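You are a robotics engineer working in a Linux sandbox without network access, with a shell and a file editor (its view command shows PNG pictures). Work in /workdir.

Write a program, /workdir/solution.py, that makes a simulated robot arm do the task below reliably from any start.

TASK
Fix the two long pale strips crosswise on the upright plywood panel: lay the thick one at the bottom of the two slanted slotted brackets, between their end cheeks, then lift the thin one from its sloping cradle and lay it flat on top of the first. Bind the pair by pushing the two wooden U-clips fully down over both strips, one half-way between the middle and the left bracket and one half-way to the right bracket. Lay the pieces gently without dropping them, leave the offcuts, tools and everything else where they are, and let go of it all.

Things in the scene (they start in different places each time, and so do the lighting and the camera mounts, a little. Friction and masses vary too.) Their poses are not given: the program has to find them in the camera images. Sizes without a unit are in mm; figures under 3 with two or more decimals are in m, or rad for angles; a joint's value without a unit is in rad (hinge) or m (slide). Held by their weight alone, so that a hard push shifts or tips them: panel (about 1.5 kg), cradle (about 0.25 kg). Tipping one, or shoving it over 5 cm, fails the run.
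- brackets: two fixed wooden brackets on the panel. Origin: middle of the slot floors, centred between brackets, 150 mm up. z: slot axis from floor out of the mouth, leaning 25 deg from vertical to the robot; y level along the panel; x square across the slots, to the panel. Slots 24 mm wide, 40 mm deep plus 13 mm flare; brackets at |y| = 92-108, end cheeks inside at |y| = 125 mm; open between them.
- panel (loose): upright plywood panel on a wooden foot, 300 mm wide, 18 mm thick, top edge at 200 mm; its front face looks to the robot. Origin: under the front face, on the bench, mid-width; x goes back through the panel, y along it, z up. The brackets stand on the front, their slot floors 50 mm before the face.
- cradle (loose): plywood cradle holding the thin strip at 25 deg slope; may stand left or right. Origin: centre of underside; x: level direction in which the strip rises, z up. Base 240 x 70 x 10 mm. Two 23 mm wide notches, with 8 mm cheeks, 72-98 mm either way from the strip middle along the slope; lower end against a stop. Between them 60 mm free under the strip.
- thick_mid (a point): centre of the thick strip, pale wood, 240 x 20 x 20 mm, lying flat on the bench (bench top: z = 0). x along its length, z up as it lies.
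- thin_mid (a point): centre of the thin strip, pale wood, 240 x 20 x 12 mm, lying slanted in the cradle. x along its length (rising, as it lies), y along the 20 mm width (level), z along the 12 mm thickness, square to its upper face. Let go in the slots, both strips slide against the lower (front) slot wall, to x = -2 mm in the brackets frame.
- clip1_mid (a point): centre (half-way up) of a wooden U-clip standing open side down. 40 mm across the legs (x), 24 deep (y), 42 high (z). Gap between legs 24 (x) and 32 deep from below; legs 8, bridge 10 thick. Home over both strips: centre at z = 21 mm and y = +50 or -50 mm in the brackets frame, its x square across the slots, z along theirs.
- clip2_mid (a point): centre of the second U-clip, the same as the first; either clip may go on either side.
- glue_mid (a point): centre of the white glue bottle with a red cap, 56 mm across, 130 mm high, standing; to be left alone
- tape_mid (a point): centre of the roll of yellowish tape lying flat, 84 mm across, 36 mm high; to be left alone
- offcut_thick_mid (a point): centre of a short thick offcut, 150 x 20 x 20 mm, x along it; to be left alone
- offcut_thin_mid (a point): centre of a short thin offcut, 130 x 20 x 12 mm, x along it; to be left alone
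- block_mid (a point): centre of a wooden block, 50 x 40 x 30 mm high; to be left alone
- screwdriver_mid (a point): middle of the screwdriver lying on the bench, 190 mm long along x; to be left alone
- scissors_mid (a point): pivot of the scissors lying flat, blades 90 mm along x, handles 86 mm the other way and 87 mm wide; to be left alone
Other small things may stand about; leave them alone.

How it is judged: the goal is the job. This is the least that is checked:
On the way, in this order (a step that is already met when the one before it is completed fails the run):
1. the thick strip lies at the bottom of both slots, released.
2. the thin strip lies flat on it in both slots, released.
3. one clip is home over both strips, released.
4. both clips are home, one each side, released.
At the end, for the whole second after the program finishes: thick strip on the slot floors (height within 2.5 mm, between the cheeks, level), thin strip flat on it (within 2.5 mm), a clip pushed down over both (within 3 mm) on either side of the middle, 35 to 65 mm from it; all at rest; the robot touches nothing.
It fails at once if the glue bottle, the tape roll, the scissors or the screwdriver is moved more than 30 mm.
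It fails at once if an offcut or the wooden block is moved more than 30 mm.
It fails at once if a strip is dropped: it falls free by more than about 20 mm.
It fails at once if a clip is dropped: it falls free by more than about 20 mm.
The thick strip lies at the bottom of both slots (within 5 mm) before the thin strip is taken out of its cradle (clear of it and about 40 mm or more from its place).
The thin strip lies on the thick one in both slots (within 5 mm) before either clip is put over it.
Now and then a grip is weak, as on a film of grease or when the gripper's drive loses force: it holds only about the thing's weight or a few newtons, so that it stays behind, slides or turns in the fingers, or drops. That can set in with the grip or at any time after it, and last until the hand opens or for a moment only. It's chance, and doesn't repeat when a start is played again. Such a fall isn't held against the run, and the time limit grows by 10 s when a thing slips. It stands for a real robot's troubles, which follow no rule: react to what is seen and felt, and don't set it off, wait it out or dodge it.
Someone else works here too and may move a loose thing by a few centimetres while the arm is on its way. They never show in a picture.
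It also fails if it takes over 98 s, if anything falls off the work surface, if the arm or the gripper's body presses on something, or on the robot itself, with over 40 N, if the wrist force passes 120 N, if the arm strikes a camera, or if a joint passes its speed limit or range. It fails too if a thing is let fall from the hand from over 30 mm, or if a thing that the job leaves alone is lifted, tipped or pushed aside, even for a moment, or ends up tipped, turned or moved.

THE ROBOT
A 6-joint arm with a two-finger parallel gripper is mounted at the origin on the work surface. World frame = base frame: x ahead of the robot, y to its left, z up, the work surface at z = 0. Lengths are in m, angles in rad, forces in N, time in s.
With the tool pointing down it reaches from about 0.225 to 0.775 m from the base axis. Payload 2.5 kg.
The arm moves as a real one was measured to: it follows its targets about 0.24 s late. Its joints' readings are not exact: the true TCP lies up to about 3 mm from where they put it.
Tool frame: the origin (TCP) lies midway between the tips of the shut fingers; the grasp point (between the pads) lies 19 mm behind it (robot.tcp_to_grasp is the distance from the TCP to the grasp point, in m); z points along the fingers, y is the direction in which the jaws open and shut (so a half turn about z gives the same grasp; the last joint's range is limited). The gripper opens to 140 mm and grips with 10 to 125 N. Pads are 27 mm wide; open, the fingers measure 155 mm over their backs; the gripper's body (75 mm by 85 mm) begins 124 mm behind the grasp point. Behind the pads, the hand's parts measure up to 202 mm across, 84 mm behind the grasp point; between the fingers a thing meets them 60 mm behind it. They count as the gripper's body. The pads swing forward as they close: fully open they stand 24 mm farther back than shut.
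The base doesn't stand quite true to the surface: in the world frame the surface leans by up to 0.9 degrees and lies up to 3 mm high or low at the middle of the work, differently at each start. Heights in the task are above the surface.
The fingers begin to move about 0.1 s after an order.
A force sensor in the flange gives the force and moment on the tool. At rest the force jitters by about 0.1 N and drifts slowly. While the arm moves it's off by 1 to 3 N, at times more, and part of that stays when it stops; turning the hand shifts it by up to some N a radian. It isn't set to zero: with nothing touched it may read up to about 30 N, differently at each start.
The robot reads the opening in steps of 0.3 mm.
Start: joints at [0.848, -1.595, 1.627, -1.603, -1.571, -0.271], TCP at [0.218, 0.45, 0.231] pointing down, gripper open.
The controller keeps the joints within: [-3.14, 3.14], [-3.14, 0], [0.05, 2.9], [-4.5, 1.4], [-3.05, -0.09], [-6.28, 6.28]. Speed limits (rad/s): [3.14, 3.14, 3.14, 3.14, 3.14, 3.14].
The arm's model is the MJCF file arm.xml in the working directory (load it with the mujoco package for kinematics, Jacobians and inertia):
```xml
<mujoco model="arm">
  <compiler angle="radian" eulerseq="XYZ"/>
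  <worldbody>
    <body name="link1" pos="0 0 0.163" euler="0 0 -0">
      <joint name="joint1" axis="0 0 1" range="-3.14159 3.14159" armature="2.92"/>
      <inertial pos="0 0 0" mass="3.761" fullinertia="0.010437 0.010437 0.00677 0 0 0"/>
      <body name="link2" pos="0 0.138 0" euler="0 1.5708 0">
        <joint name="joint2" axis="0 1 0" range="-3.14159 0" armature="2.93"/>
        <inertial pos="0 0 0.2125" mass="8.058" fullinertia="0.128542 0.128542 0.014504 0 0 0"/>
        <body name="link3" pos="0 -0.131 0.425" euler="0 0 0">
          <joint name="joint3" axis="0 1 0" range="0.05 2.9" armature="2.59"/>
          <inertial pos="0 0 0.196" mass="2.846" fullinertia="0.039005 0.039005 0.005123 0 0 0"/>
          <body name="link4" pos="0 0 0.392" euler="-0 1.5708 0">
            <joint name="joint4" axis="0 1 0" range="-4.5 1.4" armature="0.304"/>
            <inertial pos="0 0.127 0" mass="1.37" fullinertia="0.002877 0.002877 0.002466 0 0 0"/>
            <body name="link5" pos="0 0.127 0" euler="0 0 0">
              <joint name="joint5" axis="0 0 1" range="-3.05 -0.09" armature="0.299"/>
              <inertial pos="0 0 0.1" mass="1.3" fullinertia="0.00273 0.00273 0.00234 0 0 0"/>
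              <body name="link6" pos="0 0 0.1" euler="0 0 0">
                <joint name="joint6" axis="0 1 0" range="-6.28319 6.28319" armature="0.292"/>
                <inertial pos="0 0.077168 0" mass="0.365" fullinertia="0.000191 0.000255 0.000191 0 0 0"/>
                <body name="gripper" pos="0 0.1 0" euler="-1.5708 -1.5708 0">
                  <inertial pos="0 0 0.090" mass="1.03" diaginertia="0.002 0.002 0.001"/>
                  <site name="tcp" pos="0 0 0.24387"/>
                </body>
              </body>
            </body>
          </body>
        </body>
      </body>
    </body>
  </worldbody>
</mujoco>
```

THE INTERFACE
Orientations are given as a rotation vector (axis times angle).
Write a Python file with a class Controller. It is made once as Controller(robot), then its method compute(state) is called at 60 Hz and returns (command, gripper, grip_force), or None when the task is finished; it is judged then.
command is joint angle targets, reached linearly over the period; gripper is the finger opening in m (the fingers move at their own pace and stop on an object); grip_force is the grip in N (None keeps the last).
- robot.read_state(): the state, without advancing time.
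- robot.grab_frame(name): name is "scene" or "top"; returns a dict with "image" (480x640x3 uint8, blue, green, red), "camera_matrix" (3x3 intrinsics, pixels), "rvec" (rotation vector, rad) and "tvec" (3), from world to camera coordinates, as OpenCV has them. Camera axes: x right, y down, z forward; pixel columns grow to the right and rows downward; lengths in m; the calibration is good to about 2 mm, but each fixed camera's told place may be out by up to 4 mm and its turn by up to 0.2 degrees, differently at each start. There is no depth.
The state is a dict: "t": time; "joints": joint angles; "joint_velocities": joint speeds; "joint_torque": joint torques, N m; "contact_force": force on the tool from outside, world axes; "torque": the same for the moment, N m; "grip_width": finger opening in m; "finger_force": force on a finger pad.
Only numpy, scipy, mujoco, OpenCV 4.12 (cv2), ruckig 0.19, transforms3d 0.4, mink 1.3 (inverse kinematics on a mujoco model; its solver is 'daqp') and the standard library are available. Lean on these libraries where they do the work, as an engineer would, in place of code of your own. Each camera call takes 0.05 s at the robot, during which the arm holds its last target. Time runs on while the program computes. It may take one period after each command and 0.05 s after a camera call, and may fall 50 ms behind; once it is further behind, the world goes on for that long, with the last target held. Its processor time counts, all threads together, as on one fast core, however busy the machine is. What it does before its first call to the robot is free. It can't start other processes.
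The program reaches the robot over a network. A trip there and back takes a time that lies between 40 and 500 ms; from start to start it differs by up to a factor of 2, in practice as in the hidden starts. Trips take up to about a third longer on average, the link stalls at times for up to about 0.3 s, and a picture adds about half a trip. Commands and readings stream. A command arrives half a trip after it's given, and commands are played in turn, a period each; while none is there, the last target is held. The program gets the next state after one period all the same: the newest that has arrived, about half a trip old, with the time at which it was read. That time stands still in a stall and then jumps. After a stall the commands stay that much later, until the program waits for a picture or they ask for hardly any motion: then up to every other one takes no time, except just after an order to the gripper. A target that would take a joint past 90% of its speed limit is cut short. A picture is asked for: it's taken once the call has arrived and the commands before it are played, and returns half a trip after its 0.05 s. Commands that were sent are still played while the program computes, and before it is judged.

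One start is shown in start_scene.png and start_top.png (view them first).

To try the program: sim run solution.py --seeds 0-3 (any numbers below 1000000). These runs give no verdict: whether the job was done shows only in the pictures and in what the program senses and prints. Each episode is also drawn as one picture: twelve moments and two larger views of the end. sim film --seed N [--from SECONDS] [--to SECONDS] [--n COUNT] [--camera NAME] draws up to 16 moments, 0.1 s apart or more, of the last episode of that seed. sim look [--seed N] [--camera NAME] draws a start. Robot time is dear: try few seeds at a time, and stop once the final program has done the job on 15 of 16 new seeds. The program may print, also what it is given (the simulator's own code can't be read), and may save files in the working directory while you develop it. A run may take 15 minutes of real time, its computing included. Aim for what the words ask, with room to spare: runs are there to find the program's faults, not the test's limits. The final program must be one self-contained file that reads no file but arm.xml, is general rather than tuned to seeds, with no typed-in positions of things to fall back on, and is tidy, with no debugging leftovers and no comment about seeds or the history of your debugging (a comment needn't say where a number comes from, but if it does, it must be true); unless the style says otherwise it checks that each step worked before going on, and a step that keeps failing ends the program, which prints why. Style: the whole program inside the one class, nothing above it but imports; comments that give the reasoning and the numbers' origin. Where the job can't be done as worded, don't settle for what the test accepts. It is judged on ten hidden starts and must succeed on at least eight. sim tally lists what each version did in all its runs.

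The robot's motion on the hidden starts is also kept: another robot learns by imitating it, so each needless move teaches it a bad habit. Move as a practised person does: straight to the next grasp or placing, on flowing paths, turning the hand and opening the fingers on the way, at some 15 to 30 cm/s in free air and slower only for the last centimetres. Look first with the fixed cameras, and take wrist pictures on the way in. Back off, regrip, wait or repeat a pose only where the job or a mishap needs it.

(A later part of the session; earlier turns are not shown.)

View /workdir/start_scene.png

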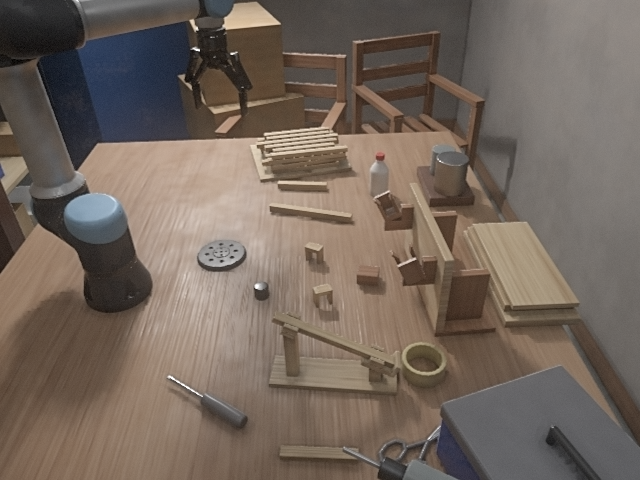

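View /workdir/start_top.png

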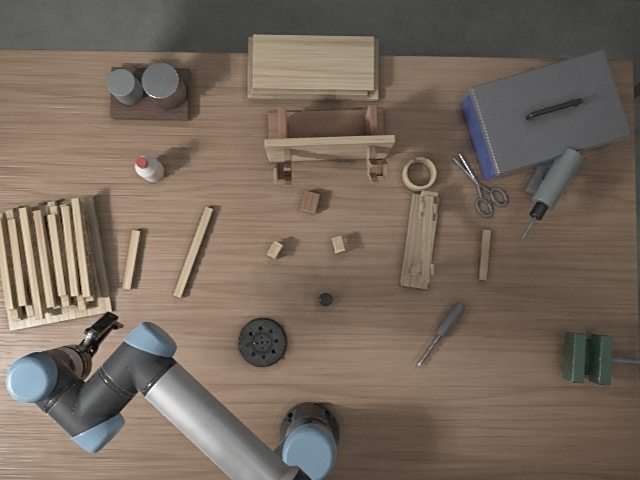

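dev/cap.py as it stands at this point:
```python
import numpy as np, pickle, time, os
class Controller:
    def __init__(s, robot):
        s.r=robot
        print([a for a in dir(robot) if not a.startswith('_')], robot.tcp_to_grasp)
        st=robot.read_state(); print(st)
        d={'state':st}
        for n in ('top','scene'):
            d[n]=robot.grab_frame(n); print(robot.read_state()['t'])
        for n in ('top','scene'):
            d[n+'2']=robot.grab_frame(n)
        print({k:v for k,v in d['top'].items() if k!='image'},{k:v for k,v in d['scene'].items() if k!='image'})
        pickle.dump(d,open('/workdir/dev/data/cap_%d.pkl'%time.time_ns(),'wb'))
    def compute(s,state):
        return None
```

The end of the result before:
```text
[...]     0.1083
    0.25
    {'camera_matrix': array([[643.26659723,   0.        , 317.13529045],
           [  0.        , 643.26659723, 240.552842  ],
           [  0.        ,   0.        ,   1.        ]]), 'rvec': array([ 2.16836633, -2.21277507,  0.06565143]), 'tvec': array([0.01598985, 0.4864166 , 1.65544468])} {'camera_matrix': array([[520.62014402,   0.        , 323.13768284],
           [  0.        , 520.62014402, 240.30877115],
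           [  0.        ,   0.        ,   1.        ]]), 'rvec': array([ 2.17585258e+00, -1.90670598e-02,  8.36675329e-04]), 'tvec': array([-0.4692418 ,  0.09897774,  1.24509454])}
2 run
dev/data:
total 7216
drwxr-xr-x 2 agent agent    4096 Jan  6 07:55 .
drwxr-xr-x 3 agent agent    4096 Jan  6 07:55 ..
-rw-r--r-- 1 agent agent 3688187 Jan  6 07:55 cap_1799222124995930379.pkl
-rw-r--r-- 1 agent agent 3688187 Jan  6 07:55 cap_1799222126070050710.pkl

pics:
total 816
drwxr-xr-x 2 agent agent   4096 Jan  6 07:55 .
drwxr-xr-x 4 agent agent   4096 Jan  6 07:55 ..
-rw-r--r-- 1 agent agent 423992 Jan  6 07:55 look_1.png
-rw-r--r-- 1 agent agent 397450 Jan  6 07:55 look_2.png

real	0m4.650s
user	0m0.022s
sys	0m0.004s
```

```bash
cd /workdir; cat > dev/cap.py <<'E'
import numpy as np, pickle, time, os
class Controller:
    def __init__(s, robot):
        d={'state':robot.read_state()}
        for n in ('top','scene'):
            d[n]=robot.grab_frame(n)
        print(robot.read_state()['t'])
        pickle.dump(d,open('/workdir/dev/data/cap_%d.pkl'%time.time_ns(),'wb'))
    def compute(s,state):
        return None
E
sim run dev/cap.py --seeds 2-23 | grep -v peaks | tr '\n' ' '; cd dev/data; i=0; for f in $(ls cap_*|sort); do mv $f s$i.pkl; i=$((i+1)); done; cd ..
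python -c "
import pickle,cv2,numpy as np
D=[pickle.load(open(f'data/s{i}.pkl','rb')) for i in range(24)]
for n in ('top','scene'):
  for k in range(2):
    ims=[d[n]['image'] for d in D[12*k:12*k+12]]
    cv2.imwrite(f'/tmp/m_{n}{k}.png',np.vstack([np.hstack(ims[3*i:3*i+3]) for i in range(4)]))
"
```

View /tmp/m_top0.png

View /tmp/m_scene0.png

View /tmp/m_top1.png

View /tmp/m_scene1.png

```text
seed 2: ran (1.62 s)   printed:     0.2833 seed 3: ran (1.63 s)   printed:     0.3 seed 4: ran (1.58 s)   printed:     0.25 seed 5: ran (1.62 s)   printed:     0.2917 seed 6: ran (1.73 s)   printed:     0.3833 seed 7: ran (1.68 s)   printed:     0.3333 seed 8: ran (1.66 s)   printed:     0.325 seed 9: ran (1.58 s)   printed:     0.25 seed 10: ran (1.71 s)   printed:     0.3583 seed 11: ran (1.67 s)   printed:     0.3167 seed 12: ran (1.71 s)   printed:     0.3583 seed 13: ran (1.7 s)   printed:     0.3583 seed 14: ran (1.57 s)   printed:     0.25 seed 15: ran (1.67 s)   printed:     0.325 seed 16: ran (1.67 s)   printed:     0.3333 seed 17: ran (1.61 s)   printed:     0.275 seed 18: ran (1.62 s)   printed:     0.2833 seed 19: ran (1.82 s)   printed:     0.4667 seed 20: ran (1.68 s)   printed:     0.3417 seed 21: ran (1.6 s)   printed:     0.2667 seed 22: ran (1.59 s)   printed:     0.2583 seed 23: ran (1.67 s)   printed:     0.325 22 run
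```

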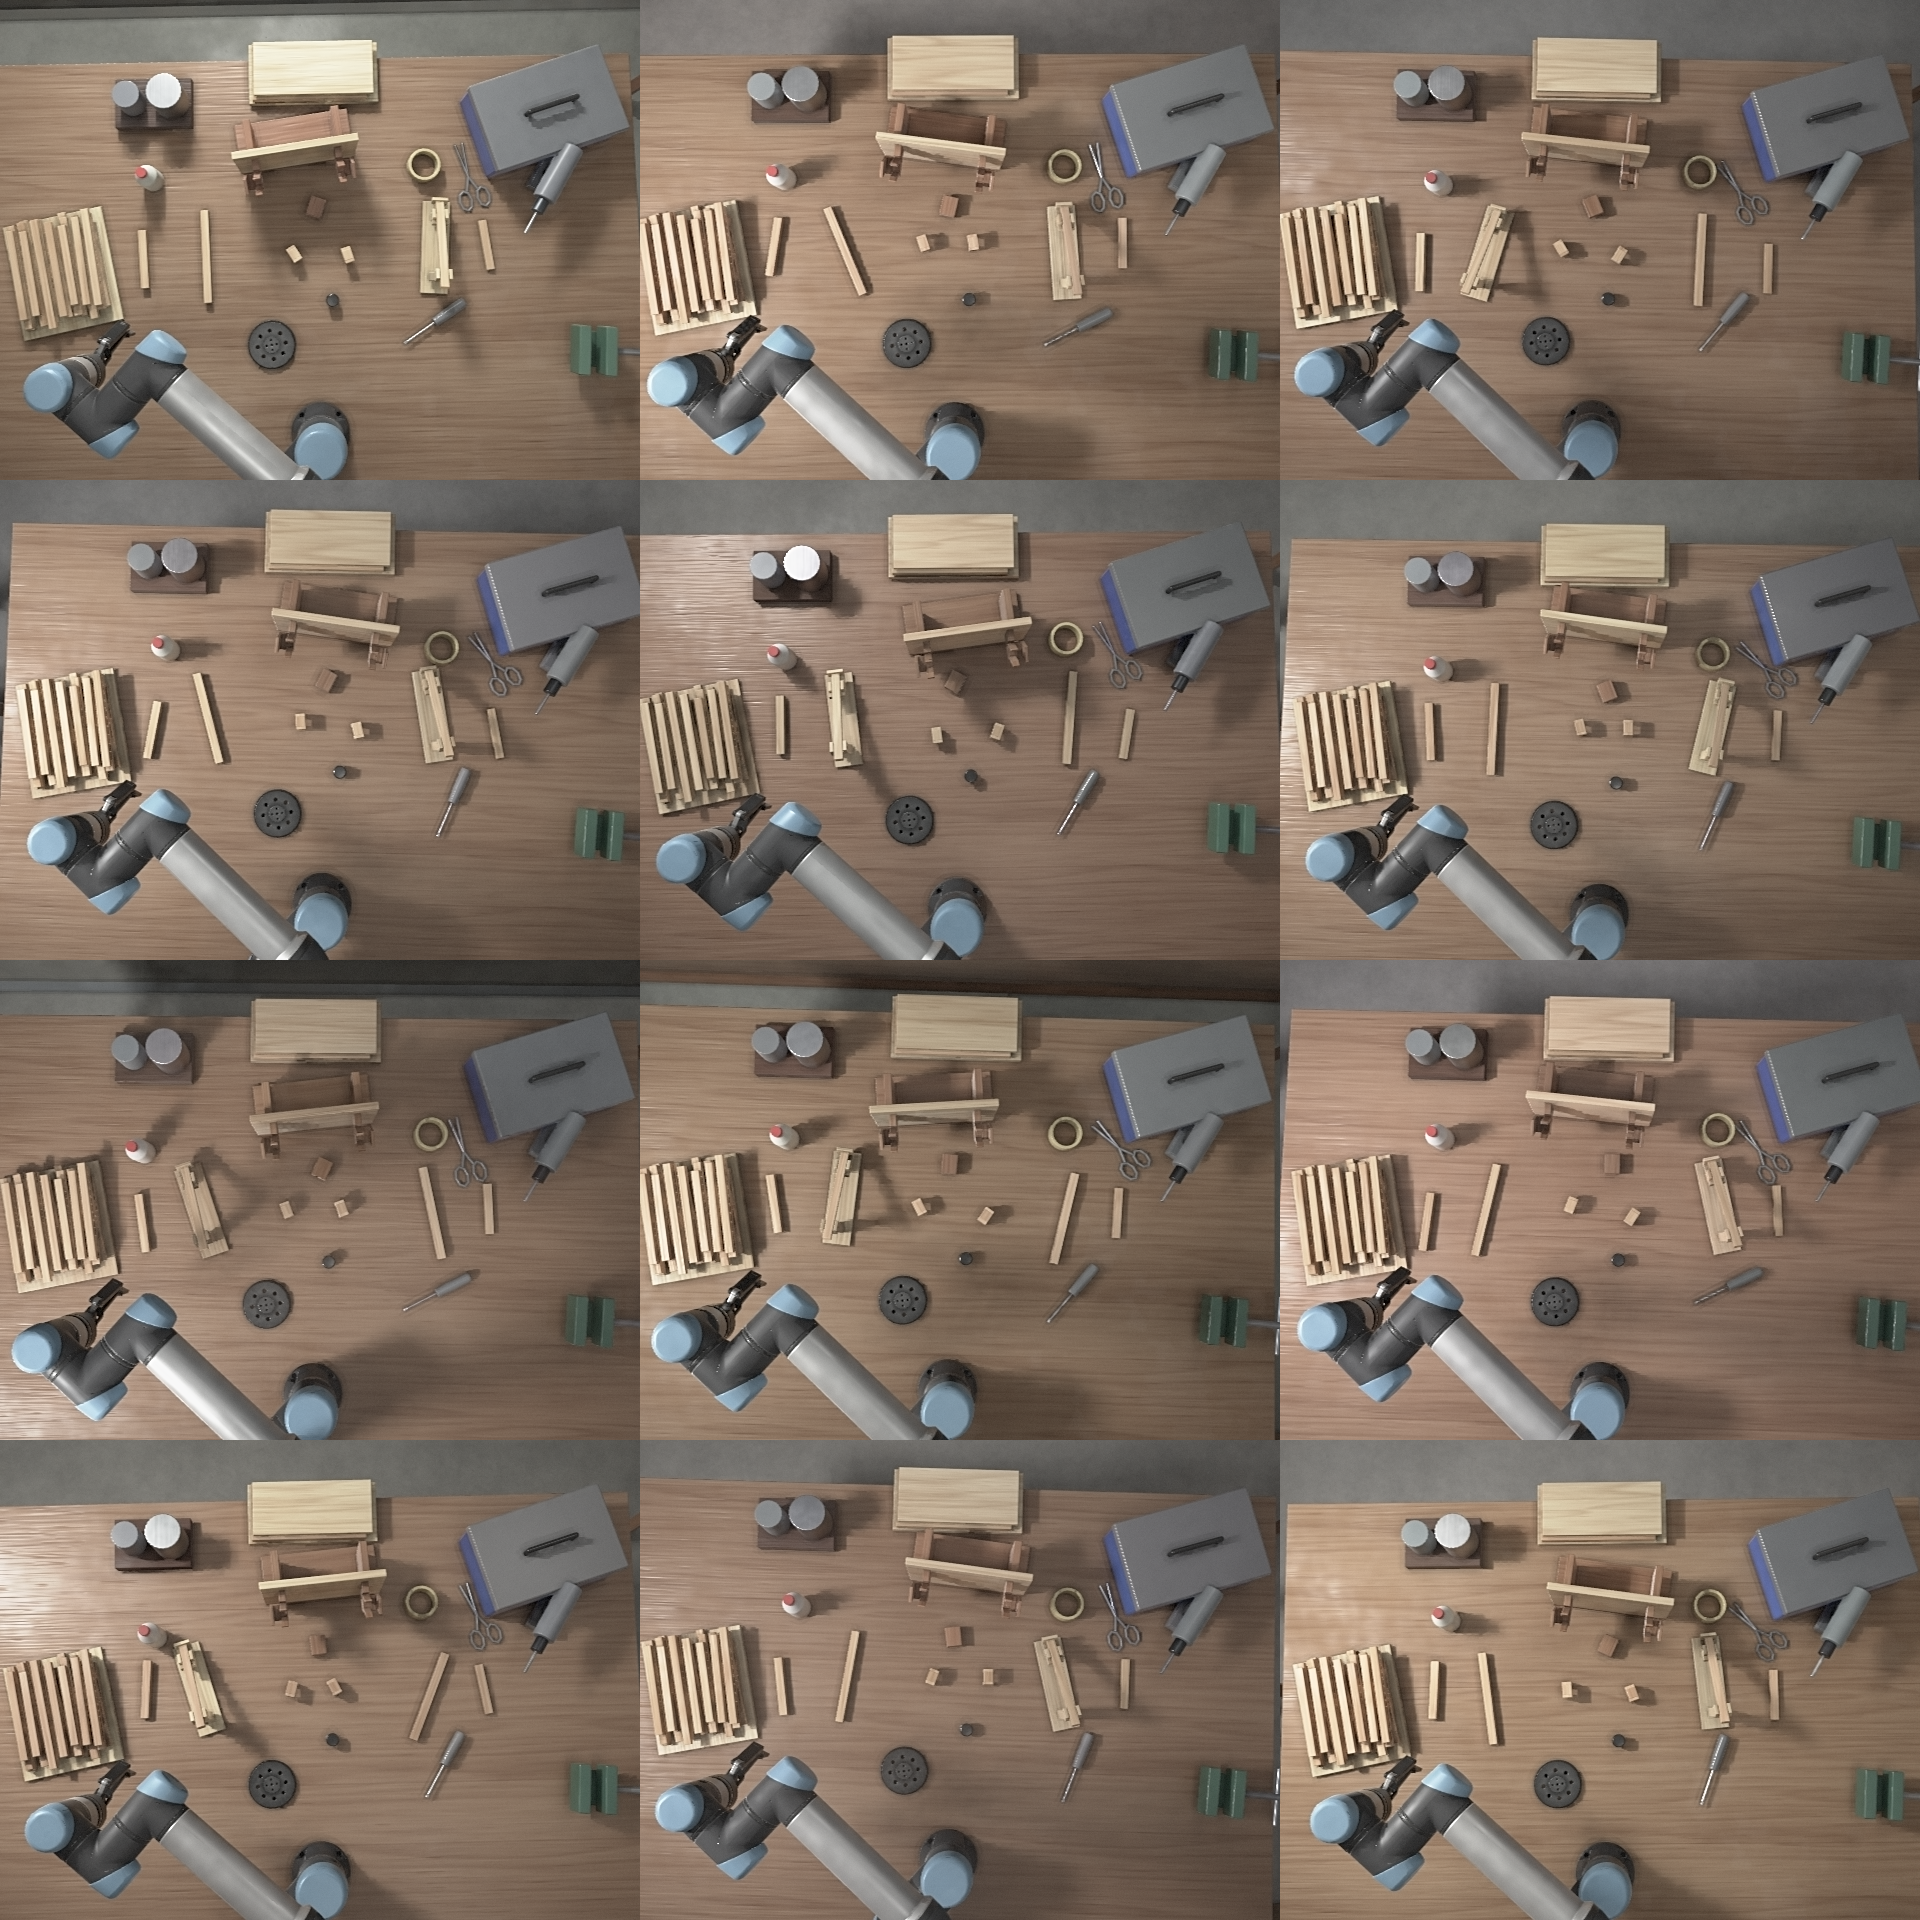

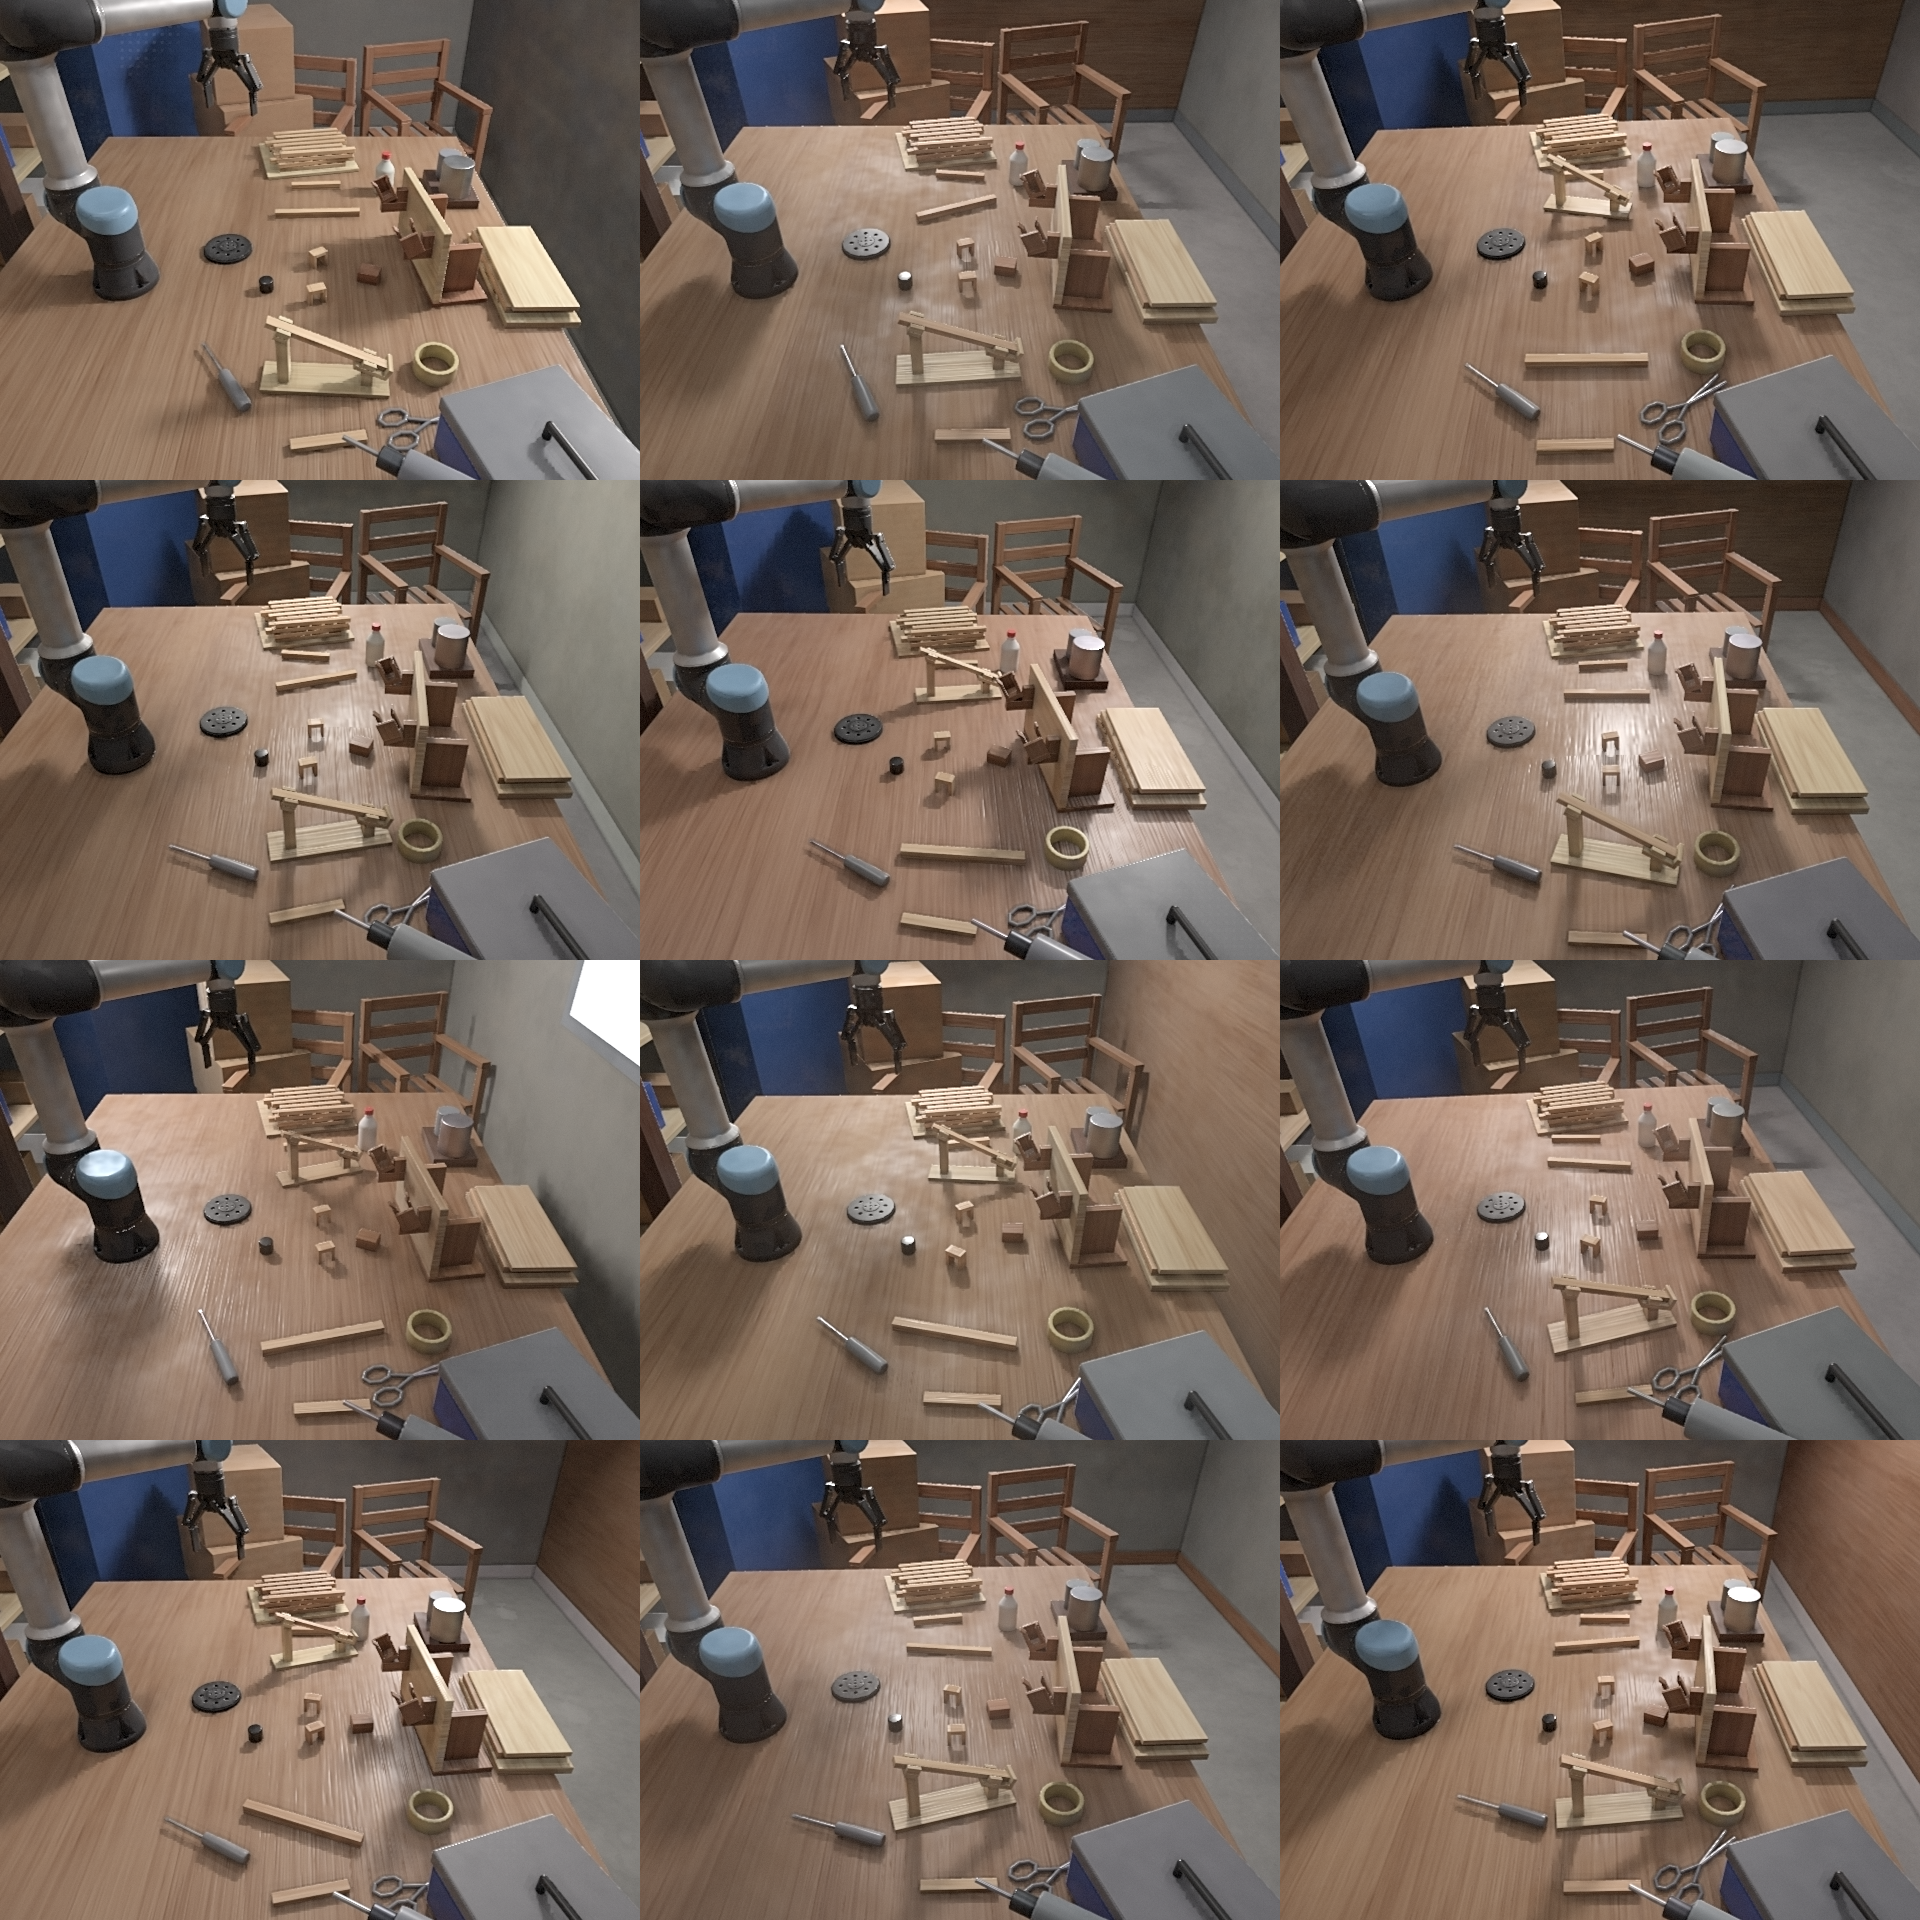

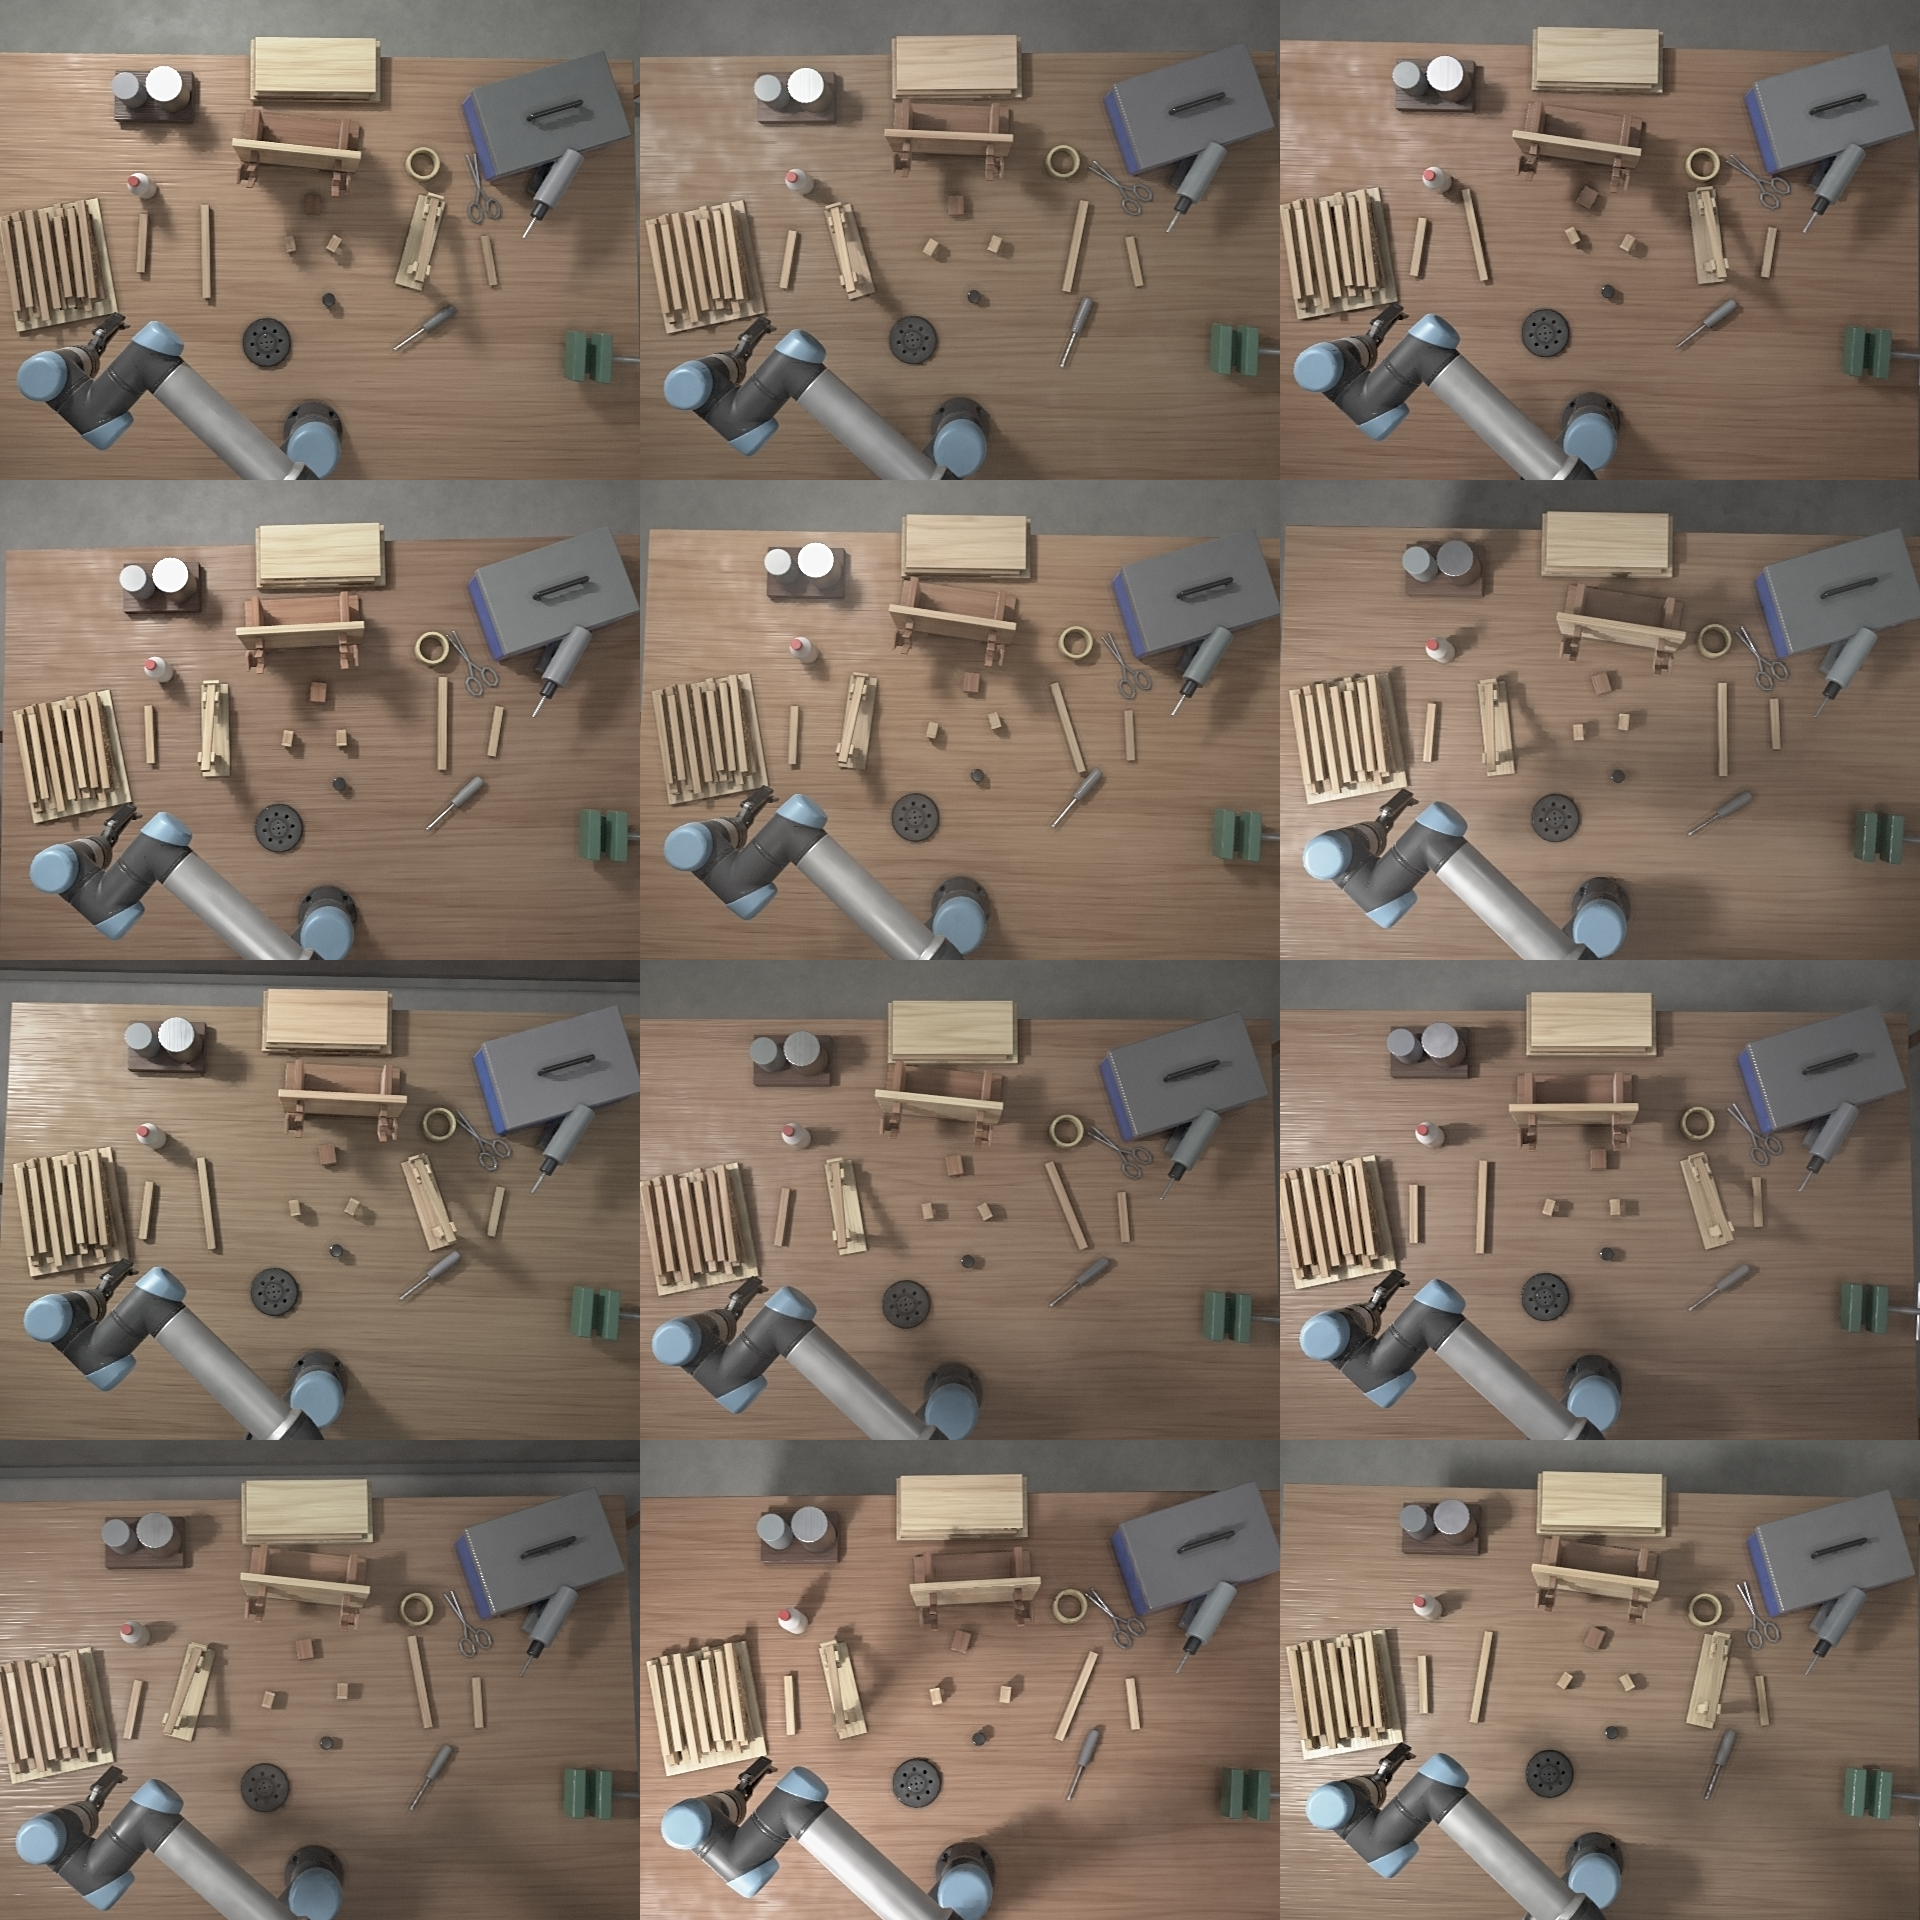

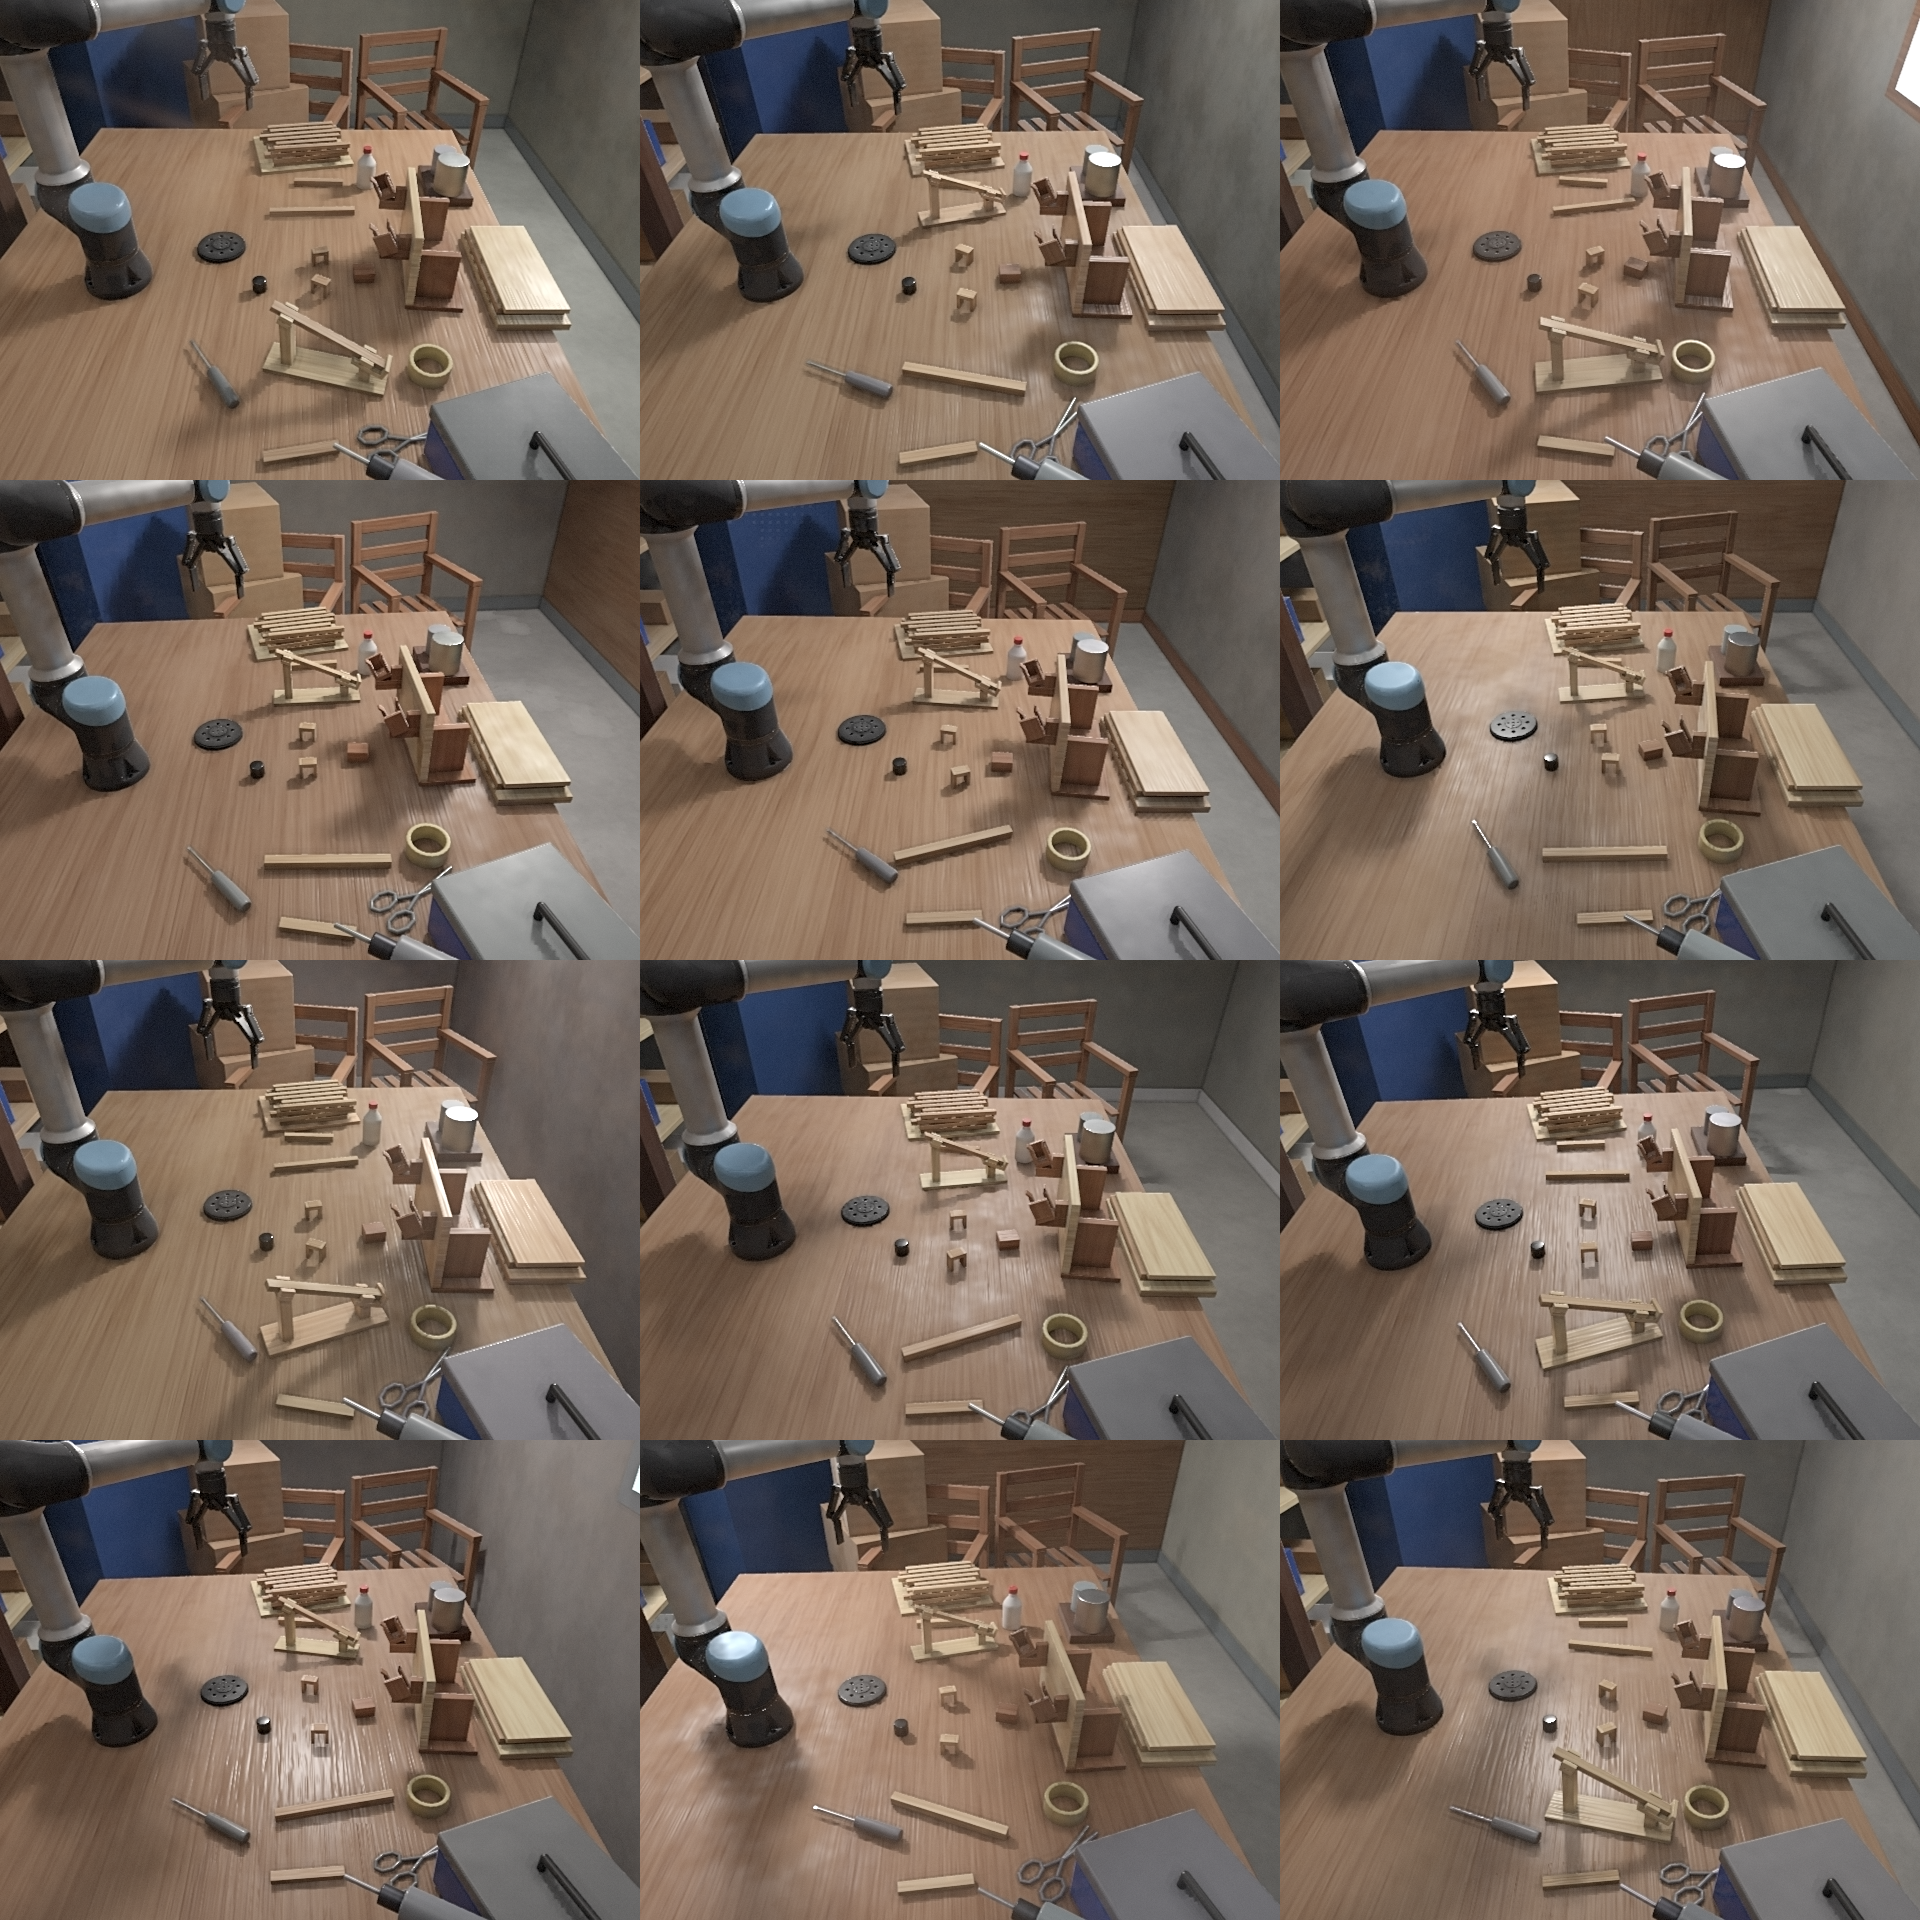

